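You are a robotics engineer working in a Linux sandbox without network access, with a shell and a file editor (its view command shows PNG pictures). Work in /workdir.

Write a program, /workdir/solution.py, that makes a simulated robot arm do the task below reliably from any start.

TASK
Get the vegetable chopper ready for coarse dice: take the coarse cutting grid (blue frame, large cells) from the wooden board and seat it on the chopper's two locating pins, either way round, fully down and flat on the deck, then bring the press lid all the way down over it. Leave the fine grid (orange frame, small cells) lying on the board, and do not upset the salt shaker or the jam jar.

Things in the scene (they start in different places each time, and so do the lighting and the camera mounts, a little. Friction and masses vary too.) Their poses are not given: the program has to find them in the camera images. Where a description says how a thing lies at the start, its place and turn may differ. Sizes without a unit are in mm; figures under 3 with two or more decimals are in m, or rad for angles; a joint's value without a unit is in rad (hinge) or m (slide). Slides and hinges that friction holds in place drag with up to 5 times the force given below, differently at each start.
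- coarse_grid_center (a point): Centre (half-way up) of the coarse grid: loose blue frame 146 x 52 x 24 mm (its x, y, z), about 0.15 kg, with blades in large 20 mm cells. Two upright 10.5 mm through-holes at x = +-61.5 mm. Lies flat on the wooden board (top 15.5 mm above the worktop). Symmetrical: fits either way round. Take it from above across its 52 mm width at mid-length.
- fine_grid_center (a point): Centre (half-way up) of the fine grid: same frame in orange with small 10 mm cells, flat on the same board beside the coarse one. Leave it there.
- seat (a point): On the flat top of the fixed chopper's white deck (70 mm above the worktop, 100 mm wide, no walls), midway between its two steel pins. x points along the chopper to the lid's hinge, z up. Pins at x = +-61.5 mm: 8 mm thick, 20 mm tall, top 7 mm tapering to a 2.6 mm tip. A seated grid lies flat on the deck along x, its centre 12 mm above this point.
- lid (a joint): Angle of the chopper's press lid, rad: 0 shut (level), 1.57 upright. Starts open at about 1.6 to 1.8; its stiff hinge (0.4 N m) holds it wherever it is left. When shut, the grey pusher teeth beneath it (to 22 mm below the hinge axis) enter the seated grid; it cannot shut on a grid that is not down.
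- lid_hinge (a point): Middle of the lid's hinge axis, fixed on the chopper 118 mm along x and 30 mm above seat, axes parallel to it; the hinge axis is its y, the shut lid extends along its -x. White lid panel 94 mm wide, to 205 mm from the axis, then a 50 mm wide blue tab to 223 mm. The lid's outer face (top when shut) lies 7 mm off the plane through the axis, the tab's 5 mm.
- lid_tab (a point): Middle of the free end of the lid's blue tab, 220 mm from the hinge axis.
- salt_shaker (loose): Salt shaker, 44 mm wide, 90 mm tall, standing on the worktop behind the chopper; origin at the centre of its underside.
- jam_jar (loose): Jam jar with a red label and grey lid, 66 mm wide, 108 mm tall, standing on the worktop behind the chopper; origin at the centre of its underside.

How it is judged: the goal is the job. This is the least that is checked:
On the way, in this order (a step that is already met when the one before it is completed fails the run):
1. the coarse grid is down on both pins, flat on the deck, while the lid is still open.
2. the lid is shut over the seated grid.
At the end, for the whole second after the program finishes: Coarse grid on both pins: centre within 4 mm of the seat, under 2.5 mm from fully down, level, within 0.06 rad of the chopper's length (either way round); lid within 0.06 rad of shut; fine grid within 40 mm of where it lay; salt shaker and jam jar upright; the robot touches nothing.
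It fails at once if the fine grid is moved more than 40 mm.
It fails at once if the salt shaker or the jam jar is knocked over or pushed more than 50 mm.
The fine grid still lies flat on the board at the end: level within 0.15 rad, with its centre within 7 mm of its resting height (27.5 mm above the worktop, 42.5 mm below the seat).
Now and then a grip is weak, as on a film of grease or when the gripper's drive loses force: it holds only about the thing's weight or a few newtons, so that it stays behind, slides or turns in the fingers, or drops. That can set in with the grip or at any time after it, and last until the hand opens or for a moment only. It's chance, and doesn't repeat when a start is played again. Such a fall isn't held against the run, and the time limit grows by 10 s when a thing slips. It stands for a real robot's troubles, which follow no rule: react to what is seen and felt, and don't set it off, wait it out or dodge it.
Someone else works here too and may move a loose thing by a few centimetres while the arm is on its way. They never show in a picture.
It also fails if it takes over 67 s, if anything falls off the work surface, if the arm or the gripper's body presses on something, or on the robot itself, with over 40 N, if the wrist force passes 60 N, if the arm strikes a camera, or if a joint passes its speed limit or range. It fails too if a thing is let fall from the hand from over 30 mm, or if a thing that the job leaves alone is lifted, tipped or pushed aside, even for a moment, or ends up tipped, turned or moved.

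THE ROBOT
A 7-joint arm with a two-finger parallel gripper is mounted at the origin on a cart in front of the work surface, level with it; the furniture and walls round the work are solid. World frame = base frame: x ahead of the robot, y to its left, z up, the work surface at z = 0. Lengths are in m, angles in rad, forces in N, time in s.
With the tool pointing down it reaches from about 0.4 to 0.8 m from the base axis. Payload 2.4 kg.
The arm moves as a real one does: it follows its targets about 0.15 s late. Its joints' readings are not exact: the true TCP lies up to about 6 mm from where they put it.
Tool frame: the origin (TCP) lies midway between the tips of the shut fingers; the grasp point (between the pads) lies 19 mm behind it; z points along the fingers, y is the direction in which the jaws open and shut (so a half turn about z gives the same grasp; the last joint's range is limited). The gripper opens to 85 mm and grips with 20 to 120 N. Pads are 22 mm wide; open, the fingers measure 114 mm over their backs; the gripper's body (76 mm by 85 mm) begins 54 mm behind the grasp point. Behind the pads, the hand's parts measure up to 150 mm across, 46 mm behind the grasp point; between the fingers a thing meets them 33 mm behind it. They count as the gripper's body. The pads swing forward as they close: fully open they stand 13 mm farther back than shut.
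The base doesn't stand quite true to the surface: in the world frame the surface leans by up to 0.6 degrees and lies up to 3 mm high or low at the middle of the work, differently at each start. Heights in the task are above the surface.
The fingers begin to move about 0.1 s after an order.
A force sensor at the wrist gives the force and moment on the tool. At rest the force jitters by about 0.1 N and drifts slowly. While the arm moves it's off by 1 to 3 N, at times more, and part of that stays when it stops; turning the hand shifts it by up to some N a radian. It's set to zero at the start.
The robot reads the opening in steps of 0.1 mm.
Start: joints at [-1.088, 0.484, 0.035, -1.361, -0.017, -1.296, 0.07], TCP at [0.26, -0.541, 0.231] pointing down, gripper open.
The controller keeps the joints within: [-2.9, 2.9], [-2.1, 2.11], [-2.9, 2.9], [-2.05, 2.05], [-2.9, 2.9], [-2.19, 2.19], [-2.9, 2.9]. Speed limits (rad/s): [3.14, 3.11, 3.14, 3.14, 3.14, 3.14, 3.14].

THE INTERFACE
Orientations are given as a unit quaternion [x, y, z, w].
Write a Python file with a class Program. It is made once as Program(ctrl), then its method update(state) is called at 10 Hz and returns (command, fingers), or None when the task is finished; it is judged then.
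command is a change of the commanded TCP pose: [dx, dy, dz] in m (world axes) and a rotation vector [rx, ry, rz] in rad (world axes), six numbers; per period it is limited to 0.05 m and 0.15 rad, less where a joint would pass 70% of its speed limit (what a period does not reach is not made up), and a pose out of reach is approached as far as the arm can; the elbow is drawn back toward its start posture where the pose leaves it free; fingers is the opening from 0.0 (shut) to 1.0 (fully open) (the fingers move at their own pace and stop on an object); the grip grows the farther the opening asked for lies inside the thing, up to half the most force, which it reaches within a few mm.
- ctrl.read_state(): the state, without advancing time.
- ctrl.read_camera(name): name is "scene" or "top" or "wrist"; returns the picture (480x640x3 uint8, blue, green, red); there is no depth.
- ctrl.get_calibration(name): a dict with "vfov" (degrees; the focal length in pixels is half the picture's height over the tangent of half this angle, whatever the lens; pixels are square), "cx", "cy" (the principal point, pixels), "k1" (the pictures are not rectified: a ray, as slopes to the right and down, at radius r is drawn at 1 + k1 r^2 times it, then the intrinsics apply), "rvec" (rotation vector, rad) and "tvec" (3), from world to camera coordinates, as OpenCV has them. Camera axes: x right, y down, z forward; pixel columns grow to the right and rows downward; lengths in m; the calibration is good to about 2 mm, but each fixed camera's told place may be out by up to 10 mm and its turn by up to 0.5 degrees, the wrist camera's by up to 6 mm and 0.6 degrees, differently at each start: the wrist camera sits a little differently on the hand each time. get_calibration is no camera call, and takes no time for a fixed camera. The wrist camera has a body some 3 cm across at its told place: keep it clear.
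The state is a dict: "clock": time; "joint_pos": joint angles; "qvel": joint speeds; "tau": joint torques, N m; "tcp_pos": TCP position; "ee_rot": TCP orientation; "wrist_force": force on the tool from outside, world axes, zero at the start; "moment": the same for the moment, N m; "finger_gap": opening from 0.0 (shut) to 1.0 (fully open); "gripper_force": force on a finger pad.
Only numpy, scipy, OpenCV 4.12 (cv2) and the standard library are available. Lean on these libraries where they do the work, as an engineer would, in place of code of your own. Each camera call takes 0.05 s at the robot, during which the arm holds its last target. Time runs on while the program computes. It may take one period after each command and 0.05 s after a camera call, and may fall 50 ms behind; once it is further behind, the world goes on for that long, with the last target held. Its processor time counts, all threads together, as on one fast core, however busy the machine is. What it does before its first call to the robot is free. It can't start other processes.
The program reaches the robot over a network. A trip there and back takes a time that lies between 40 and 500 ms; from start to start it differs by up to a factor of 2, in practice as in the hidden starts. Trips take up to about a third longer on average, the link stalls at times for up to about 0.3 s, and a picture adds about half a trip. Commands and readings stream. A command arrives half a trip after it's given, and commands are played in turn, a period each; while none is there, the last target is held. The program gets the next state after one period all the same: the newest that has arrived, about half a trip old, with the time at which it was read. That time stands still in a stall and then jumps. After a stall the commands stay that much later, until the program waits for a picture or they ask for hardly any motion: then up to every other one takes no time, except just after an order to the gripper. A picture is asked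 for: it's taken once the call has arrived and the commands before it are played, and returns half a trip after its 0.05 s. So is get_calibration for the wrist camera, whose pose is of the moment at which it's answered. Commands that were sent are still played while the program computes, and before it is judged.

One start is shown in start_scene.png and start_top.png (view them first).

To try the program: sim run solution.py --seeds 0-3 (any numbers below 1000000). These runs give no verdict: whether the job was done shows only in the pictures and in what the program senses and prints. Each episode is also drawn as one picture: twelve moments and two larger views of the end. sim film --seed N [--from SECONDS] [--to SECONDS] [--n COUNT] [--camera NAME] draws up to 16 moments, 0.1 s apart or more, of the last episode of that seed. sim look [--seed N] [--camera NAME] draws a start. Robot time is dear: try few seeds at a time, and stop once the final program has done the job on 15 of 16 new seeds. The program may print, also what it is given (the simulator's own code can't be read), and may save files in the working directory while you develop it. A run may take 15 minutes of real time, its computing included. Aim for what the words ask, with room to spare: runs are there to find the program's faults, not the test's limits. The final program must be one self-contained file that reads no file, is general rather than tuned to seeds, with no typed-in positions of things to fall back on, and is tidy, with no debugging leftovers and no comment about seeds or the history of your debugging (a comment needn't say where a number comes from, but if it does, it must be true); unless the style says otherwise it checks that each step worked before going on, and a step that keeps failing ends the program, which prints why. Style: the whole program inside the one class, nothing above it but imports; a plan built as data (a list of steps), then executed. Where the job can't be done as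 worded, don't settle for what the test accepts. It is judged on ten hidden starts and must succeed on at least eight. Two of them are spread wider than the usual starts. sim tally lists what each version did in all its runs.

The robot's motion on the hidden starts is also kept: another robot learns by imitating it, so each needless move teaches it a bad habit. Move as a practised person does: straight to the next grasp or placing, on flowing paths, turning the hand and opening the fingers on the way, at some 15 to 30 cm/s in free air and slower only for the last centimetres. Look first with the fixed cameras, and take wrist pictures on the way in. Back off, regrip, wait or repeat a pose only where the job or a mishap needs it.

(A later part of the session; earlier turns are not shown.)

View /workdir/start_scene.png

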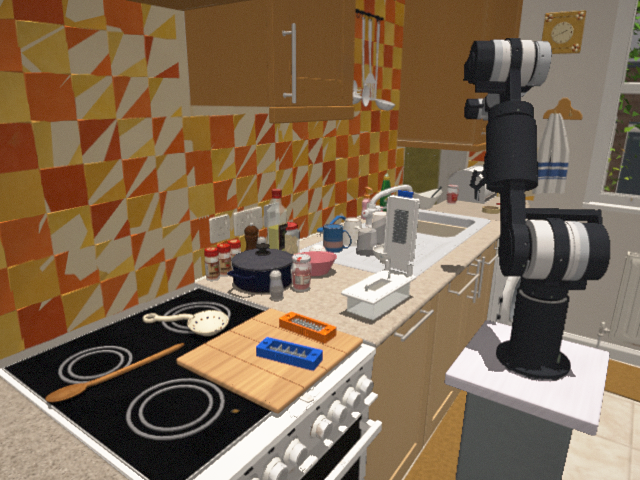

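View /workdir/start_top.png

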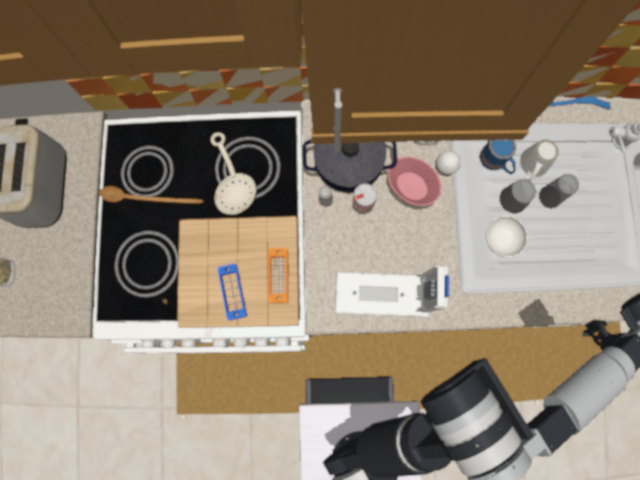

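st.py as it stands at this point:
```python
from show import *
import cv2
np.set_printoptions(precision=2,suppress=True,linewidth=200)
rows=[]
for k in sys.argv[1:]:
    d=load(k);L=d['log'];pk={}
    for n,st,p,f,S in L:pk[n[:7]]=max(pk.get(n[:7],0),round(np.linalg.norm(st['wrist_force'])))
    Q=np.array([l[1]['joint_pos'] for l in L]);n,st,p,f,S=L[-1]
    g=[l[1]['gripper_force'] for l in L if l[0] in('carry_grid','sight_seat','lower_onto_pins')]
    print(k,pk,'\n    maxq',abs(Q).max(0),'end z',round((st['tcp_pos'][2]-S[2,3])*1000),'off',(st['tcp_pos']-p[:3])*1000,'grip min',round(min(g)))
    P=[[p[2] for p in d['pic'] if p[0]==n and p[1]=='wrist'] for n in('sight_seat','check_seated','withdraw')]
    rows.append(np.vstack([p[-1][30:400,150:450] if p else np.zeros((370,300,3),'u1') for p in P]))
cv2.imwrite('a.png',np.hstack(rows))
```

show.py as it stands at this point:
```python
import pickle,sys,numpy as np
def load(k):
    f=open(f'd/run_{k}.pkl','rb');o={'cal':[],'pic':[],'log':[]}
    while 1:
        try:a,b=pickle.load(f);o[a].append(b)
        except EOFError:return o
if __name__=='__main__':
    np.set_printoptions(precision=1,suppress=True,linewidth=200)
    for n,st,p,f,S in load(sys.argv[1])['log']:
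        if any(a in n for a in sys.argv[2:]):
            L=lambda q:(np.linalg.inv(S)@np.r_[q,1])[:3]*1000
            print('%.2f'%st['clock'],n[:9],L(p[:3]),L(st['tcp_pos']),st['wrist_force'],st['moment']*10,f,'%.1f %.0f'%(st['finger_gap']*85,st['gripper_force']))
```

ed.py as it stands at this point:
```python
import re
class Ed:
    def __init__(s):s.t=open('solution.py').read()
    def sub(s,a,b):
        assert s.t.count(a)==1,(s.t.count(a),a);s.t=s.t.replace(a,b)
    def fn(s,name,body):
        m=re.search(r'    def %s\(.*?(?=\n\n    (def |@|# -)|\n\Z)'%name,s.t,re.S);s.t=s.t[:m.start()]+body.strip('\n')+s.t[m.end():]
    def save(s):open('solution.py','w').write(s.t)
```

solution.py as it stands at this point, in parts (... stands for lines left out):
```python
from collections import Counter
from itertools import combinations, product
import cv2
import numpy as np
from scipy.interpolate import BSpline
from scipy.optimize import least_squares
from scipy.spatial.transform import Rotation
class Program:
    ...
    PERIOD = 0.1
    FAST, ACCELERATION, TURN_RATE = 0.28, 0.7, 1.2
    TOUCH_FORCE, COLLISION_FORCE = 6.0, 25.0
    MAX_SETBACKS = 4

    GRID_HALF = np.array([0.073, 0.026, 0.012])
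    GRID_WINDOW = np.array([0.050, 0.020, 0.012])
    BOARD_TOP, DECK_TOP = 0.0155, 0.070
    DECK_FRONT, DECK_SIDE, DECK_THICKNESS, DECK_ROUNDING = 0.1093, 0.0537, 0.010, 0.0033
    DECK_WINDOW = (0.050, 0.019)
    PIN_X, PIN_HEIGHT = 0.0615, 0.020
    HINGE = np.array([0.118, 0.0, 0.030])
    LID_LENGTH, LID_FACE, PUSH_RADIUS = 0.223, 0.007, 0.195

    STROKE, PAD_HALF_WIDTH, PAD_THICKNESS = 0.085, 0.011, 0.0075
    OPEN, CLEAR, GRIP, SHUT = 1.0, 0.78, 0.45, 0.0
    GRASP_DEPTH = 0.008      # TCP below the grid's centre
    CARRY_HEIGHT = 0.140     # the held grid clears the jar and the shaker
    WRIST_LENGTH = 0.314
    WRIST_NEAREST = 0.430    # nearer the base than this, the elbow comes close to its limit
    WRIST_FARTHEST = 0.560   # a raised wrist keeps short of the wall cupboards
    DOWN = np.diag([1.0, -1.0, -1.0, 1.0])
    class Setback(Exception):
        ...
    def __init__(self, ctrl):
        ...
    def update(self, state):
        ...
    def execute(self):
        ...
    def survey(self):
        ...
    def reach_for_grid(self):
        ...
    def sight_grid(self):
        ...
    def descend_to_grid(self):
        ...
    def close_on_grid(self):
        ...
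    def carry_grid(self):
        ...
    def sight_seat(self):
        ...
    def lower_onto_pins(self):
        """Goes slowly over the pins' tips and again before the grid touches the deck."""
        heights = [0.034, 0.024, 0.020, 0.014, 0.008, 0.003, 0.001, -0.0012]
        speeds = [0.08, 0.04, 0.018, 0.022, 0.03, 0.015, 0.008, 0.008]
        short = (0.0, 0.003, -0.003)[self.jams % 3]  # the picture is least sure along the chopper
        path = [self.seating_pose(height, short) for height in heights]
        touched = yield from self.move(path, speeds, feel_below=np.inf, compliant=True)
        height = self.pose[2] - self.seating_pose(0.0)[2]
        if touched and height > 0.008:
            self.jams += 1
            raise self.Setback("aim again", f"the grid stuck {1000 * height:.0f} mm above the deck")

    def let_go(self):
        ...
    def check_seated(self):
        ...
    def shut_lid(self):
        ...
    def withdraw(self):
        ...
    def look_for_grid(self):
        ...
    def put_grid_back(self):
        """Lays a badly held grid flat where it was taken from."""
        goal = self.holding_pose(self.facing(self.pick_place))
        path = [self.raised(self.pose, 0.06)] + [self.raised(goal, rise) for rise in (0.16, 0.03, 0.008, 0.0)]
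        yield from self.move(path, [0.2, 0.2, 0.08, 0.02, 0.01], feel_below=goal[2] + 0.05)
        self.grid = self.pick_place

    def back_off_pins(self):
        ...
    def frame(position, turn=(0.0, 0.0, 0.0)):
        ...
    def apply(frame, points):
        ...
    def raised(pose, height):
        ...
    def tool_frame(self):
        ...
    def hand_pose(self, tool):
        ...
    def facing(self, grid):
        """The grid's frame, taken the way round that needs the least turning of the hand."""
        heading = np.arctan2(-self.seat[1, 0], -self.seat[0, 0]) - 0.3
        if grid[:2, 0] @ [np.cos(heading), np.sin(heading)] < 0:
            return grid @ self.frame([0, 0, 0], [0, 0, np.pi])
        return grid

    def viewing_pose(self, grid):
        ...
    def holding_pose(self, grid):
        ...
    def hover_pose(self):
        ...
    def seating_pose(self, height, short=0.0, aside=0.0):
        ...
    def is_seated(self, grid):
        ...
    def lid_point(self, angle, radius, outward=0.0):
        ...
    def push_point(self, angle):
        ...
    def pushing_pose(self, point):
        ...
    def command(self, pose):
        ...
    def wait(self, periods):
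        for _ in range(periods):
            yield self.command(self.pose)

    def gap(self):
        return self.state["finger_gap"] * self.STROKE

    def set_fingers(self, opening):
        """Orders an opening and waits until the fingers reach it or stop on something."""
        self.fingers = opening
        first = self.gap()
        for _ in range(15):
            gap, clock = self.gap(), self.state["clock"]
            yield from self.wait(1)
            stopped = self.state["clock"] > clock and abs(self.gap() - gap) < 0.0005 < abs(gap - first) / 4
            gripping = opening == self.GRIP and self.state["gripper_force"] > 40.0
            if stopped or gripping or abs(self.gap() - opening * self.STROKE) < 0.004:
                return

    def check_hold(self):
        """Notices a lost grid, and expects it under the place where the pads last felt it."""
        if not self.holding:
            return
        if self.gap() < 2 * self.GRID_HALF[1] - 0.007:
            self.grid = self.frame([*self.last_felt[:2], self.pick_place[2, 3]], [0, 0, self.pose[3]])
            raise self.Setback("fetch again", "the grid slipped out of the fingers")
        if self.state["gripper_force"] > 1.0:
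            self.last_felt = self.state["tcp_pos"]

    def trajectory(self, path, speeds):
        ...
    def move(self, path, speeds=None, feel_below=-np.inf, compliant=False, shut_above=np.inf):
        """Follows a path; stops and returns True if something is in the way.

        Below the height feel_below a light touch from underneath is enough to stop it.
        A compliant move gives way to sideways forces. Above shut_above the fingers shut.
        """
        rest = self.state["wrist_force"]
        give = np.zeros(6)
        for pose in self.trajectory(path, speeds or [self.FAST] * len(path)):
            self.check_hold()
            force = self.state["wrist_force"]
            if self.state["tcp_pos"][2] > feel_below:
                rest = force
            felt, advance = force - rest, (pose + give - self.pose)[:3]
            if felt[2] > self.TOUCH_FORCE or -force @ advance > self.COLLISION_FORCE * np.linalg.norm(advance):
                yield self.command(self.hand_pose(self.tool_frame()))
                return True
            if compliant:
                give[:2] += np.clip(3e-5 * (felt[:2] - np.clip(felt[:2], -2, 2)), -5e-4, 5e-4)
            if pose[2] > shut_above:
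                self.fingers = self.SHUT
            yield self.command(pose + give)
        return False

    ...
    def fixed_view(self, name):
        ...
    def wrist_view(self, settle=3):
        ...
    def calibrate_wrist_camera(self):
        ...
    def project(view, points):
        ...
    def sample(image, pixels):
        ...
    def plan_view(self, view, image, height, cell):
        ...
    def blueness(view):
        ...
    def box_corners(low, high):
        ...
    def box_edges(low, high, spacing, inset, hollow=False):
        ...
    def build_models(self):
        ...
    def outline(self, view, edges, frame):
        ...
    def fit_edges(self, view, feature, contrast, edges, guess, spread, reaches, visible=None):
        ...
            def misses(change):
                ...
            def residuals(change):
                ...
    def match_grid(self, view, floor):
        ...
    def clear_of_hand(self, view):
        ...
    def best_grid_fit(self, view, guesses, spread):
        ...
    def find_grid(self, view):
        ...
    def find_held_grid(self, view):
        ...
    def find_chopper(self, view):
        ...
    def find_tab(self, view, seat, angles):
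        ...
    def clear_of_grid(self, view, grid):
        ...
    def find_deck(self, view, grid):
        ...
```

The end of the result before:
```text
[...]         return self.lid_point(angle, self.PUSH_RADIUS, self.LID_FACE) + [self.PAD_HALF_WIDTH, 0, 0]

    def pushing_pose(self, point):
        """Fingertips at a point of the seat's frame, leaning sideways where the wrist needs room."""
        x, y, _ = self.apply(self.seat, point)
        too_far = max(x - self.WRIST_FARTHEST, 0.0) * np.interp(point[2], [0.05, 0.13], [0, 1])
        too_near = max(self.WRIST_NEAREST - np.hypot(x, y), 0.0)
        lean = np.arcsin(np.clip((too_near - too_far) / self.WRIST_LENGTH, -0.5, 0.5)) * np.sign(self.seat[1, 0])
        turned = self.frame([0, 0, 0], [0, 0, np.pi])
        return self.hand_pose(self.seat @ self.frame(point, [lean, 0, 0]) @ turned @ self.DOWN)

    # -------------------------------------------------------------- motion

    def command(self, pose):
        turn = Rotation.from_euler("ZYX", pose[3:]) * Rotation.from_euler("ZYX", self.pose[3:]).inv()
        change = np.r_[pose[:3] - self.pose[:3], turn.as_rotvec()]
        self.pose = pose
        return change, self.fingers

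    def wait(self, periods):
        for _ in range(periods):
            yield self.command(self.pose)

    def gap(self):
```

```bash
cd /workdir; python3 st.py 573103 964854; python3 show.py 573103 lower let look sight shut withdraw | awk '($1>9.5 && $1<11.8) || $1>16.2'; python3 show.py 964854 close carry let look | head -26
```

```text
573103 {'reach_f': 3, 'sight_g': 1, 'descend': 1, 'close_o': 1, 'carry_g': 4, 'sight_s': 2, 'lower_o': 2, 'let_go': 38, 'look_fo': 1, 'shut_li': 16, 'withdra': 23, 'end': 1} 
    maxq [1.09 0.67 0.48 1.85 0.26 1.51 2.05] end z 94 off [ 0.21 -0.44 -2.9 ] grip min 0
964854 {'reach_f': 2, 'sight_g': 1, 'descend': 1, 'close_o': 5, 'carry_g': 6, 'let_go': 6, 'look_fo': 1, 'sight_s': 3, 'lower_o': 2, 'shut_li': 13, 'withdra': 16, 'end': 0} 
    maxq [1.09 0.72 0.45 1.76 0.25 1.51 1.73] end z 95 off [ 0.33  0.87 -1.76] grip min 0
9.58 lower_ont [-0.4  1.7 37.9] [-6.2 11.3 50.7] [-0.2  0.3 -1.2] [ 0.1 -0.1  0. ] 0.45 50.4 64
9.68 lower_ont [ 0.7  0.1 32.2] [-4.4  9.2 48.1] [-0.2  0.1 -0.9] [-0.  -0.1  0.1] 0.45 50.4 64
9.78 lower_ont [ 0.7  0.1 27.7] [-2.1  5.3 43.5] [-0.5  0.2 -1.8] [-0.1  0.2  0.1] 0.45 50.4 64
9.88 lower_ont [ 0.7  0.1 24.8] [ 0.1  2.2 38.9] [-0.3 -0.3  0.3] [-0.2  0.1  0. ] 0.45 53.2 0
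9.98 lower_ont [ 0.7  0.1 22.8] [ 1.2  1.  33.9] [-0.3 -0.1 -0.1] [-0.3  0.2  0. ] 0.45 53.5 0
10.08 lower_ont [ 0.7  0.1 20.9] [ 1.2  0.4 29.1] [-0.3 -0.1 -0.4] [-0.2  0.2  0.1] 0.45 53.5 0
10.18 lower_ont [ 0.7  0.1 18.9] [ 1.1  0.3 25.8] [-0.8 -0.1 -0.5] [-0.2  0.2  0.1] 0.45 49.9 0
10.28 let_go [ 0.7  0.1 18.9] [ 1.  -0.2 24.1] [-7.1  2.5 30.2] [ 5.1 12.2  0.1] 0.78 38.7 15
10.38 let_go [ 0.7  0.1 18.9] [ 1.  -0.3 24.1] [-10.4   3.7  36. ] [ 8.3 20.  -0. ] 0.78 38.6 18
10.48 let_go [ 0.7  0.1 18.9] [ 1.1  1.  23.7] [ 3.9  3.2 19.2] [ 8.5 -2.2 -1.1] 0.78 42.1 9
10.58 let_go [ 0.7  0.1 18.9] [ 0.8  3.8 21.9] [ 2.6 -0.6  3.7] [-1.  -3.7  0.1] 0.78 56.6 1
10.68 look_for_ [ 0.4  2.4 19.9] [ 0.6  1.2 19.6] [-0.9 -0.   0.2] [-0.2  0.3  0. ] 0.78 66.1 0
10.78 look_for_ [ 0.   5.2 20. ] [ 0.6  0.4 18.9] [-0.7 -0.2  0. ] [-0.2  0.1  0.1] 0.78 66.2 0
10.88 sight_gri [ 0.   5.2 20. ] [ 1.1  0.1 19. ] [-0.8 -0.4  0.1] [-0.3  0.2  0. ] 0.78 66.2 0
10.98 sight_gri [ 0.   5.2 20. ] [ 1.1  1.3 19.3] [-0.4  0.1 -0. ] [-0.2  0.3  0. ] 0.78 66.2 0
11.08 sight_gri [ 0.   5.2 20. ] [ 0.1  4.3 19.8] [-0.2  0.1 -0.3] [-0.  -0.1  0.1] 0.78 66.2 0
11.18 shut_lid [ 0.   4.9 23.6] [-0.2  5.1 19.9] [-0.7 -0.3  0. ] [-0.1  0.1  0.1] 0.78 66.2 0
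11.73 shut_lid [ 0.   3.9 33.8] [ 0.4  5.3 20.2] [-0.4 -0.4 -0. ] [-0.1  0.   0.1] 0.78 66.2 0
16.24 shut_lid [-65.7   0.   42.9] [-65.4   0.3  52.7] [1.1 0.  1.8] [ 1.1 -3.  -0.1] 0.0 0.0 1
16.34 shut_lid [-65.8   0.   41.7] [-65.7   0.3  48.9] [0.9 0.9 1.8] [ 2.7 -2.9 -0.1] 0.0 0.0 1
16.44 shut_lid [-65.8   0.   40.6] [-65.9   0.2  46.2] [0.9 1.4 2.1] [ 3.2 -2.5 -0.1] 0.0 0.0 1
16.54 shut_lid [-65.9   0.   39.7] [-65.8   0.1  44.2] [0.7 1.9 2.2] [ 3.7 -2.  -0. ] 0.0 0.0 1
16.64 shut_lid [-65.9   0.   38.8] [-65.7   0.   42.7] [0.3 2.  2.2] [ 3.8 -1.5 -0. ] 0.0 0.0 1
16.74 shut_lid [-65.9   0.   38. ] [-65.7   0.   41.5] [0.2 1.8 2.2] [ 4.1 -1.3  0. ] 0.0 -0.0 1
16.84 shut_lid [-66.    0.   37.2] [-65.7   0.   40.5] [-0.2  2.   2. ] [ 4.1 -1.1  0.1] 0.0 -0.0 1
16.94 shut_lid [-66.    0.   36.6] [-65.6   0.   39.6] [-0.3  1.9  2.2] [ 4.2 -0.7  0.1] 0.0 -0.0 1
17.04 shut_lid [-66.    0.   36.6] [-65.6   0.   38.8] [-1.2  2.6  9.4] [5.6 1.5 0.2] 0.0 0.0 5
17.14 shut_lid [-66.    0.   36.6] [-65.6   0.   38.8] [-2.4  2.9 15.6] [6.6 3.8 0.1] 0.0 0.0 8
17.24 withdraw [-66.   0.  40.] [-65.6   0.1  38.7] [-3.4  3.7 21. ] [7.5 5.5 0.2] 0.0 0.0 11
17.34 withdraw [-66.   0.  50.] [-65.6   0.1  38.7] [-3.4  3.6 22.2] [7.6 5.6 0.1] 0.0 0.0 11
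17.44 withdraw [-66.1   0.   66.6] [-65.6   0.   38.7] [-2.4  3.2 20. ] [7.  3.5 0.1] 0.0 0.0 10
17.54 withdraw [-66.1   0.   83.3] [-65.6  -0.3  39.1] [-0.1 -0.1 -1. ] [-0.  -0.2  0.1] 0.0 0.0 0
17.63 withdraw [-66.1   0.   93.3] [-65.   -2.5  43.5] [-0.7 -0.4 -1.2] [-0.1  0.3  0.1] 0.0 0.0 0
17.73 withdraw [-66.1   0.   96.6] [-65.2  -1.7  57. ] [-0.2 -0.1 -0.3] [-0.   0.1  0.1] 0.0 0.0 0
17.84 withdraw [-66.1   0.   96.6] [-65.6  -0.5  74.7] [-0.6 -0.1 -0.5] [-0.   0.1  0.1] 0.0 0.0 0
17.94 withdraw [-66.1   0.   96.6] [-65.7   0.1  87.4] [-0.1  0.2  0.7] [-0.1  0.2  0.1] 0.0 0.0 0
7.02 close_on_ [-428.6 -223.4  -52.6] [-428.7 -223.5  -47.1] [0.1 0.1 0.1] [-0.1  0.   0. ] 0.45 66.4 0
7.11 close_on_ [-428.6 -223.4  -52.6] [-428.4 -223.6  -50.4] [0.1 0.2 0.1] [-0.1 -0.1 -0. ] 0.45 66.4 0
7.21 close_on_ [-428.6 -223.4  -52.6] [-427.7 -224.1  -52.2] [-0.1  0.2  0.1] [-0.1 -0.1 -0. ] 0.45 66.4 0
7.32 close_on_ [-428.6 -223.4  -52.6] [-427.7 -224.1  -52.3] [-2.6  4.1  0.3] [ 4.3  2.  -0.1] 0.45 52.1 1
7.41 carry_gri [-428.6 -223.4  -49.1] [-428.4 -223.6  -51.8] [-0.3  0.4 -1.2] [-0.4  0.1  0.1] 0.45 50.4 64
7.50 carry_gri [-428.4 -223.3  -38.8] [-428.4 -223.6  -51.9] [-0.6  0.2  1.5] [-1.   1.   0.1] 0.45 50.4 65
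7.61 carry_gri [-427.8 -223.   -21.6] [-428.4 -223.6  -51.8] [ 0.   0.3 -1.9] [-0.2  0.1  0. ] 0.45 50.4 64
7.72 carry_gri [-425.7 -221.9    2.3] [-427.8 -224.   -50.4] [-0.   0.2 -2.7] [-0.1 -0.   0. ] 0.45 51.3 18
7.81 carry_gri [-421.5 -219.6   26. ] [-427.4 -224.2  -43.7] [-0.7  0.1 -2.1] [0.3 0.1 0. ] 0.45 51.3 14
7.91 carry_gri [-416.  -216.6   42.2] [-427.4 -223.5  -28.5] [-0.8 -0.2 -0.5] [ 0.1 -0.   0. ] 0.45 46.9 0
8.01 let_go [-416.  -216.6   42.2] [-426.8 -222.8   -7.1] [-0.2  0.6  0.5] [0.1 0.  0. ] 0.78 38.3 0
8.12 let_go [-416.  -216.6   42.2] [-424.3 -221.    18. ] [0.3 0.5 1.3] [0.1 0.  0. ] 0.78 38.3 0
8.21 let_go [-416.  -216.6   42.2] [-420.8 -218.4   35.2] [-0.4 -0.2  1.1] [-0.3 -0.1 -0. ] 0.78 38.3 0
8.32 let_go [-416.  -216.6   42.2] [-418.  -216.7   42.7] [-0.   0.3  0.6] [-0.1 -0.   0.1] 0.78 52.6 0
8.42 look_for_ [-416.5 -218.8   42.2] [-415.9 -216.3   42.9] [ 0.1 -0.1 -0. ] [-0.2 -0.   0.1] 0.78 65.9 0
8.52 look_for_ [-418.3 -225.3   42.2] [-415.4 -216.1   42.9] [ 0.2 -0.  -0.1] [-0.1 -0.1  0. ] 0.78 66.2 0
8.59 look_for_ [-420.  -231.9   42.2] [-415.5 -216.2   42.7] [ 0.3 -0.  -0.3] [-0.1 -0.1  0. ] 0.78 66.2 0
8.71 look_for_ [-420.5 -234.    42.2] [-416.1 -217.9   42.7] [ 0.4 -0.3 -0.5] [-0.2 -0.2  0. ] 0.78 66.2 0
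10.66 close_on_ [-426.9 -222.7  -52.4] [-427.  -222.7  -45.2] [ 0.4  0.4 -0.4] [-0.1 -0.   0. ] 0.45 66.2 0
10.76 close_on_ [-426.9 -222.7  -52.4] [-426.8 -222.8  -49.5] [ 0.1  0.4 -0.4] [ 0.  -0.1  0. ] 0.45 66.2 0
10.85 close_on_ [-426.9 -222.7  -52.4] [-426.7 -222.8  -51.3] [-0.  -0.1 -0.1] [-0.  -0.1 -0. ] 0.45 66.2 0
10.96 close_on_ [-426.9 -222.7  -52.4] [-426.6 -222.9  -51.7] [ 0.1 -0.1 -0.1] [-0.1 -0.1  0.1] 0.45 55.7 0
11.06 carry_gri [-426.9 -222.7  -48.9] [-426.9 -222.7  -51.3] [-0.1  0.8  6. ] [ 1.  -0.1 -0.1] 0.45 50.4 65
11.15 carry_gri [-426.8 -222.7  -38.7] [-426.9 -222.7  -51.2] [0.6 0.9 4.6] [ 0.5 -1.2 -0.3] 0.45 50.4 65
11.25 carry_gri [-426.1 -222.3  -21.6] [-426.8 -222.7  -51.2] [0.9 1.  2.8] [ 0.5 -1.7 -0.1] 0.45 50.4 65
11.36 carry_gri [-424.1 -221.2    2.2] [-425.9 -223.4  -51. ] [-0.2 -0.2 -2.8] [-0.1 -0.1 -0. ] 0.45 50.4 64
```

```bash
cd /workdir; cat > e6.py <<'E'
from ed import Ed
e=Ed()
e.sub("    PIN_X, PIN_HEIGHT = 0.0615, 0.020\n","    PIN_X = 0.0615\n")
e.sub("(0.0, 0.003, -0.003)[self.jams % 3]","(0.0, 0.0, 0.003, -0.003)[self.jams % 4]")
e.sub('''        touched = yield''','''        stopped = yield''')
e.sub('''        if touched and height > 0.008:
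''','''        if stopped and height > 0.008:
            if not self.pads_touch():
                raise self.Setback("aim again", "the pads lost touch with the grid")
''')
e.sub('''    def set_fingers(''','''    def pads_touch(self):
        return self.state["gripper_force"] > 0.3

    def set_fingers(''')
e.sub('''        if self.state["gripper_force"] > 1.0:
''','''        if self.pads_touch():
''')
e.sub('''        A compliant move gives way to sideways forces. Above shut_above the fingers shut.
''','''        An inserting move gives way to sideways forces and stops if the pads lose the grid.
        Above the height shut_above the fingers shut.
''')
e.sub('''            if felt[2] > self.TOUCH_FORCE or -force @ advance > self.COLLISION_FORCE * np.linalg.norm(advance):
''','''            opposed = -force @ advance > self.COLLISION_FORCE * np.linalg.norm(advance)
            if opposed or felt[2] > self.TOUCH_FORCE or (inserting and not self.pads_touch()):
''')
e.t=e.t.replace("compliant","inserting")
e.sub('''        goal = self.holding_pose(self.facing(self.pick_place))
''','''        goal = self.holding_pose(self.facing(self.pick_place))
        goal[4] = np.clip(goal[4], -0.6, 0.6)
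''')
e.sub("the way round that needs the least turning of the hand.","the way round that leaves the hand little to turn at the chopper.")
e.save()
E
python3 e6.py; sim run solution.py --seeds 1000-1007
```

```text
seed 1000: ran (20.39 s, 0.57 s of it while the program computed)
  peaks (forces smoothed over 0.04 s; joint_speed as a share of its limit): {'wrist_N': 19.72, 'joint_speed': 0.5}; upsets: ['coarse_grid was moved 30 mm at 3.9 s']
  printed:
    The coarse grid is seated and the lid is shut.
seed 1001: stopped at 6.73 s: the force at the wrist passed 60 N (6.73 s, 0.36 s of it while the program computed)
  peaks (forces smoothed over 0.04 s; joint_speed as a share of its limit): {'wrist_N': 60.13, 'joint_speed': 0.17}; upsets: ['coarse_grid was moved 31 mm at 4.2 s']
seed 1002: ran (19.85 s, 0.62 s of it while the program computed)
  peaks (forces smoothed over 0.04 s; joint_speed as a share of its limit): {'wrist_N': 27.4, 'joint_speed': 0.47}
  printed:
    The coarse grid is seated and the lid is shut.
seed 1003: ran (21.23 s, 0.57 s of it while the program computed)
  peaks (forces smoothed over 0.04 s; joint_speed as a share of its limit): {'wrist_N': 19.09, 'joint_speed': 0.31}; upsets: ['coarse_grid was moved 34 mm at 4.2 s']
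  printed:
    The coarse grid is seated and the lid is shut.
seed 1004: ran (19.68 s, 0.57 s of it while the program computed)
  peaks (forces smoothed over 0.04 s; joint_speed as a share of its limit): {'wrist_N': 31.99, 'joint_speed': 0.37}; upsets: ['coarse_grid was moved 32 mm at 4.0 s']
  printed:
    The coarse grid is seated and the lid is shut.
seed 1005: ran (21.36 s, 0.71 s of it while the program computed)
  peaks (forces smoothed over 0.04 s; joint_speed as a share of its limit): {'wrist_N': 7.48, 'joint_speed': 0.34}
  printed:
    10.3 s, sight_seat: too little of the deck was seen to tell its height; aim again.
    The coarse grid is seated and the lid is shut.
seed 1006: ran (20.35 s, 0.51 s of it while the program computed)
  peaks (forces smoothed over 0.04 s; joint_speed as a share of its limit): {'wrist_N': 17.91, 'joint_speed': 0.37}; upsets: ['coarse_grid was moved 27 mm at 4.3 s']
  printed:
    The coarse grid is seated and the lid is shut.
seed 1007: ran (21.27 s, 1.67 s of it while the program computed)
  peaks (forces smoothed over 0.04 s; joint_speed as a share of its limit): {'wrist_N': 12.47, 'joint_speed': 0.17}; upsets: ['coarse_grid was moved 19 mm at 4.0 s']
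  printed:
    8.8 s, sight_seat: the deck's outline is not clear; aim again.
    9.7 s, sight_seat: the deck's outline is not clear; aim again.
    13.1 s, check_seated: the grid is not flat on its seat; look again.
    18.1 s, sight_seat: the deck's outline is not clear; aim again.
    18.9 s, sight_seat: the deck's outline is not clear; aim again.
    Giving up at sight_seat: the deck's outline is not clear.
seed 1000 drawn, picture: /workdir/pics/film_34_1000.png
seed 1001 drawn, picture: /workdir/pics/film_34_1001.png
seed 1002 drawn, picture: /workdir/pics/film_34_1002.png
seed 1003 drawn, picture: /workdir/pics/film_34_1003.png
seed 1004 drawn, picture: /workdir/pics/film_34_1004.png
seed 1005 drawn, picture: /workdir/pics/film_34_1005.png
seed 1006 drawn, picture: /workdir/pics/film_34_1006.png
seed 1007 drawn, picture: /workdir/pics/film_34_1007.png
8 run
```

View /workdir/pics/film_34_1001.png

View /workdir/pics/film_34_1007.png

```bash
cd /workdir; cat solution.py hook.py > dev.py; sim run dev.py --seeds 1001,1007
```

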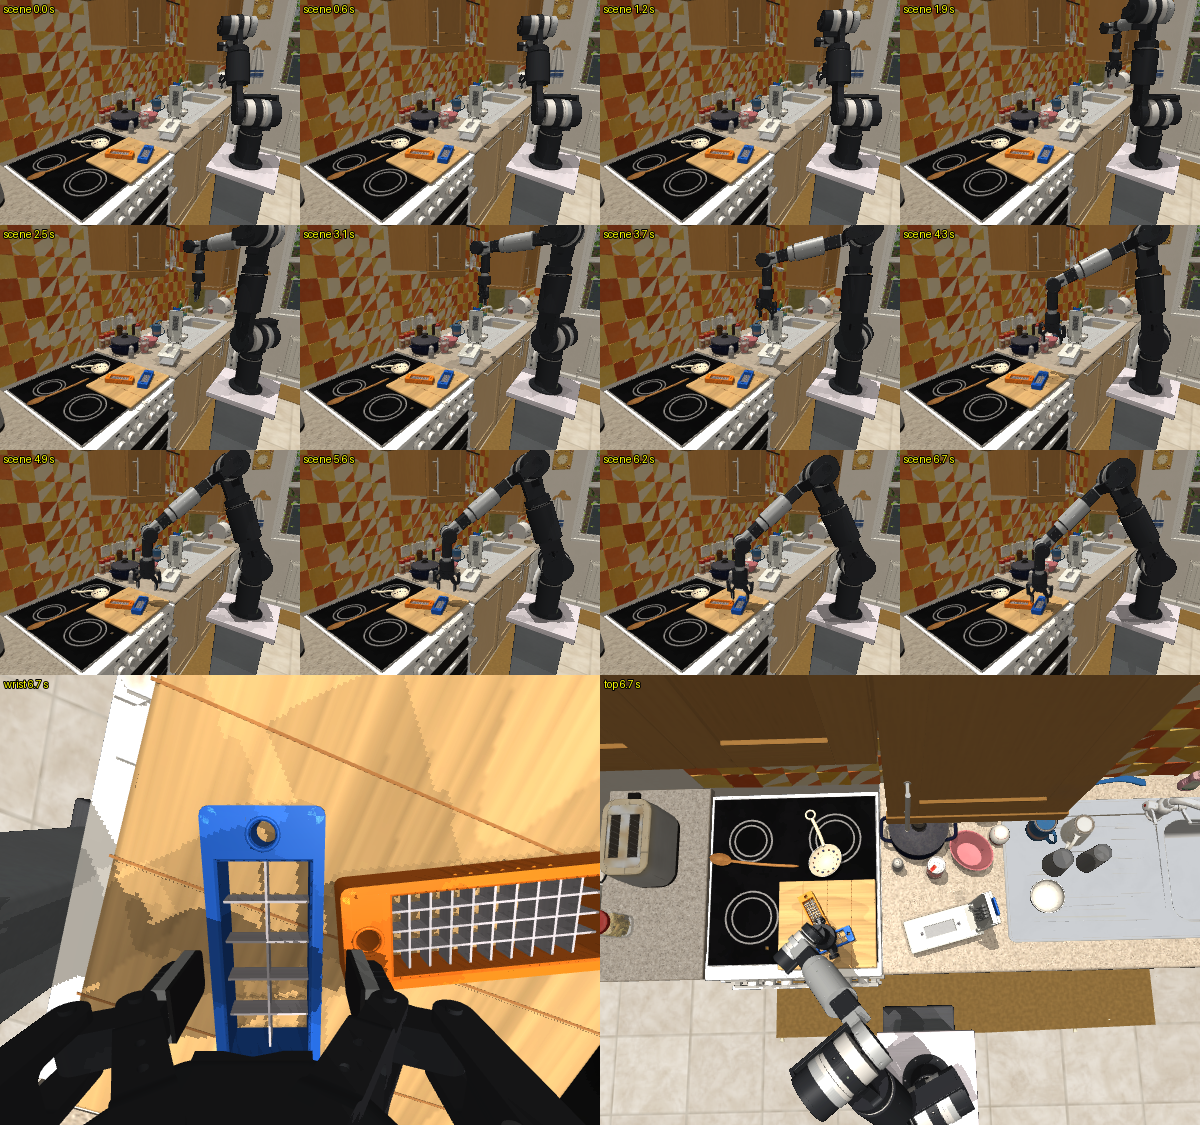

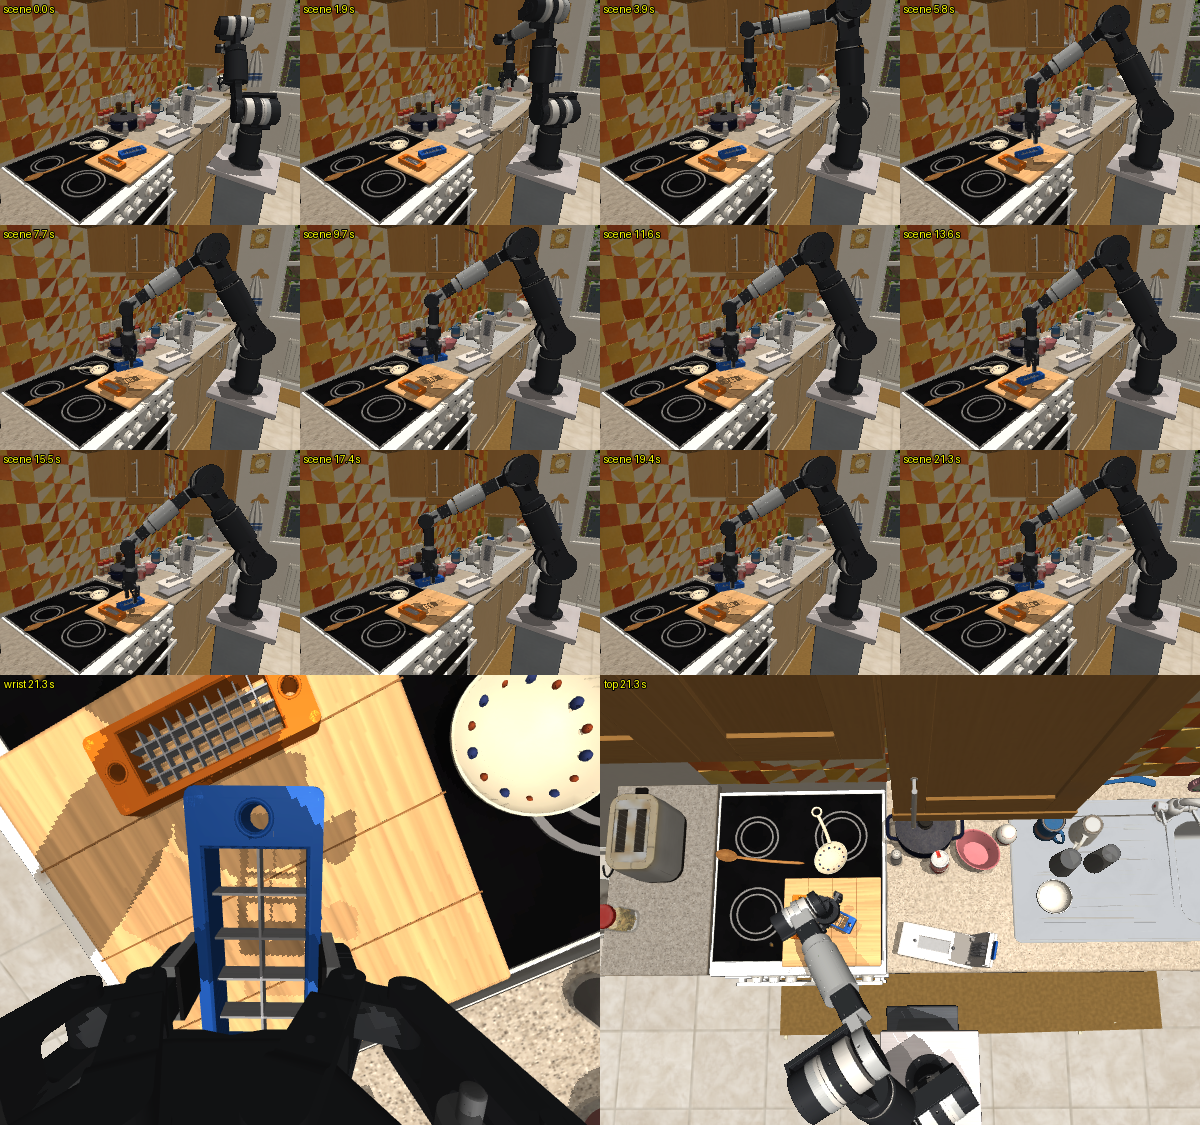

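```text
seed 1001: stopped at 6.74 s: the force at the wrist passed 60 N (6.74 s, 0.38 s of it while the program computed)
  peaks (forces smoothed over 0.04 s; joint_speed as a share of its limit): {'wrist_N': 62.17, 'joint_speed': 0.16}; upsets: ['coarse_grid was moved 31 mm at 4.2 s']
  printed:
      0.0 survey other [-3.6  4.3 -1.   0.1 -0.  -0. ] 0.65 
    id 804286
      5.2 sight_grid grid [450.9 297.2  24.1 111.2  -0.2   0.2] 0.98 hand [ 36.6 -25.6 -64.4   1.2  -0.2   0.3]
      5.2 sight_grid grid [450.9 297.2  24.  111.2  -0.    0. ] 0.98 hand [ 36.6 -25.6 -64.5   1.2   0.    0. ]
seed 1007: ran (28.18 s, 1.77 s of it while the program computed)
  peaks (forces smoothed over 0.04 s; joint_speed as a share of its limit): {'wrist_N': 14.23, 'joint_speed': 0.17}; upsets: ['coarse_grid was moved 19 mm at 4.1 s']
  printed:
      0.0 survey other [ 3.4 -1.5 -0.8  0.6 -0.  -0. ] 0.63 
    id 887409
      5.2 sight_grid grid [514.2 303.4  21.2  64.5   0.4  -0.3] 0.99 hand [ 35.5  -3.5 -68.   -0.5   0.5  -0.2]
      5.2 sight_grid grid [514.2 303.4  21.4  64.5   0.   -0. ] 0.99 hand [ 35.4  -3.5 -67.8  -0.5   0.1   0.1]
      8.9 sight_seat grid [503.  281.  127.   65.7   1.8   0.1] 0.93 hand [ 0.7 -0.1  8.1  0.4  1.8  0.1]
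      8.9 sight_seat deck [ 503.2  285.4   73.5 -112.7    0.     0.1] 0.37 change [-8.1  3.6  3.5  2.   0.   0.1] lid 1.46
    8.9 s, sight_seat: the deck's outline is not clear; aim again.
      9.8 sight_seat grid [503.4 279.9 127.2  65.2  -0.2  -0. ] 0.92 hand [ 0.8 -0.1  8.1  0.4  1.7  0.1]
      9.8 sight_seat deck [ 509.3  298.2   69.4 -113.1    0.1    0.1] 0.52 change [-22.3   3.9  -0.6   1.6   0.1   0.1] lid 1.46
      12.4 check_seated grid [506.7 305.7  21.5  76.9   0.2   0.6] 0.93 seat [  -5.8   -5.4  -47.9 -170.     0.3    0.7]
    12.4 s, check_seated: the grid is not flat on its seat; look again.
      13.5 sight_grid grid [506.8 305.3  21.1  77.    1.1   0.2] 0.98 hand [  5.9   1.4 -61.6   0.1   1.2   0.2]
      13.5 sight_grid grid [506.9 305.3  21.7  77.    0.    0. ] 0.98 hand [  5.9   1.3 -61.    0.1   0.1   0. ]
      16.9 sight_seat grid [516.  300.4 126.1  67.2   2.1   0.1] 0.92 hand [ 0.9 -0.1  7.8  0.3  2.3  0.2]
      16.9 sight_seat deck [ 518.4  311.1   65.2 -112.8   -0.     0.3] 0.41 change [-15.4   3.3  -4.2   0.3  -0.1   0.2] lid 1.46
    16.9 s, sight_seat: the deck's outline is not clear; aim again.
      17.9 sight_seat grid [515.8 299.4 126.4  66.9  -0.3  -0. ] 0.93 hand [ 0.8 -0.1  7.7  0.3  2.2  0.2]
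      17.9 sight_seat deck [ 512.   294.5   68.  -112.8    0.3    0.1] 0.49 change [ 2.3  3.9 -1.4  0.4  0.2  0.1] lid 1.46
    17.9 s, sight_seat: the deck's outline is not clear; aim again.
      18.8 sight_seat grid [515.5 299.4 126.8  66.9  -0.3  -0.1] 0.92 hand [ 0.9 -0.1  7.7  0.3  2.1  0.2]
      18.8 sight_seat deck [ 512.2  294.8   68.5 -112.5    0.1    0.3] 0.45 change [ 2.1  4.  -0.9  0.6  0.   0.2] lid 1.46
    18.8 s, sight_seat: the deck's outline is not clear; aim again.
      19.6 sight_seat grid [515.6 299.7 127.1  66.9  -0.   -0.1] 0.92 hand [ 0.8 -0.1  7.8  0.3  2.3  0.2]
      19.6 sight_seat deck [ 514.4  303.5   62.9 -114.6    0.1    0.1] 0.51 change [-6.9  2.6 -6.5 -1.5 -0.   0. ] lid 1.46
      22.1 check_seated grid [513.  307.7  23.1  72.1   0.3   0.8] 0.95 seat [  -3.2   -3.1  -39.8 -173.3    0.4    0.9]
    22.1 s, check_seated: the grid is not flat on its seat; look again.
      23.1 sight_grid grid [512.1 308.1  21.2  72.8   0.9   0. ] 0.98 hand [  3.8   2.3 -62.9   0.7   1.1   0. ]
      23.1 sight_grid grid [512.1 308.1  21.8  72.7   0.    0. ] 0.98 hand [  3.7   2.2 -62.3   0.6   0.1  -0. ]
      26.7 sight_seat grid [520.9 305.2 119.1  65.7   2.    0.1] 0.92 hand [ 0.5 -0.1  7.3  0.4  2.2  0.1]
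      26.7 sight_seat deck [ 514.5  299.1   59.9 -115.8    0.4   -0. ] 0.48 change [ 4.   1.9 -3.  -1.1  0.3 -0.1] lid 1.46
    Giving up at sight_seat: the deck's outline is not clear.
seed 1001 drawn, picture: /workdir/pics/film_36_1001.png
seed 1007 drawn, picture: /workdir/pics/film_36_1007.png
2 run
```

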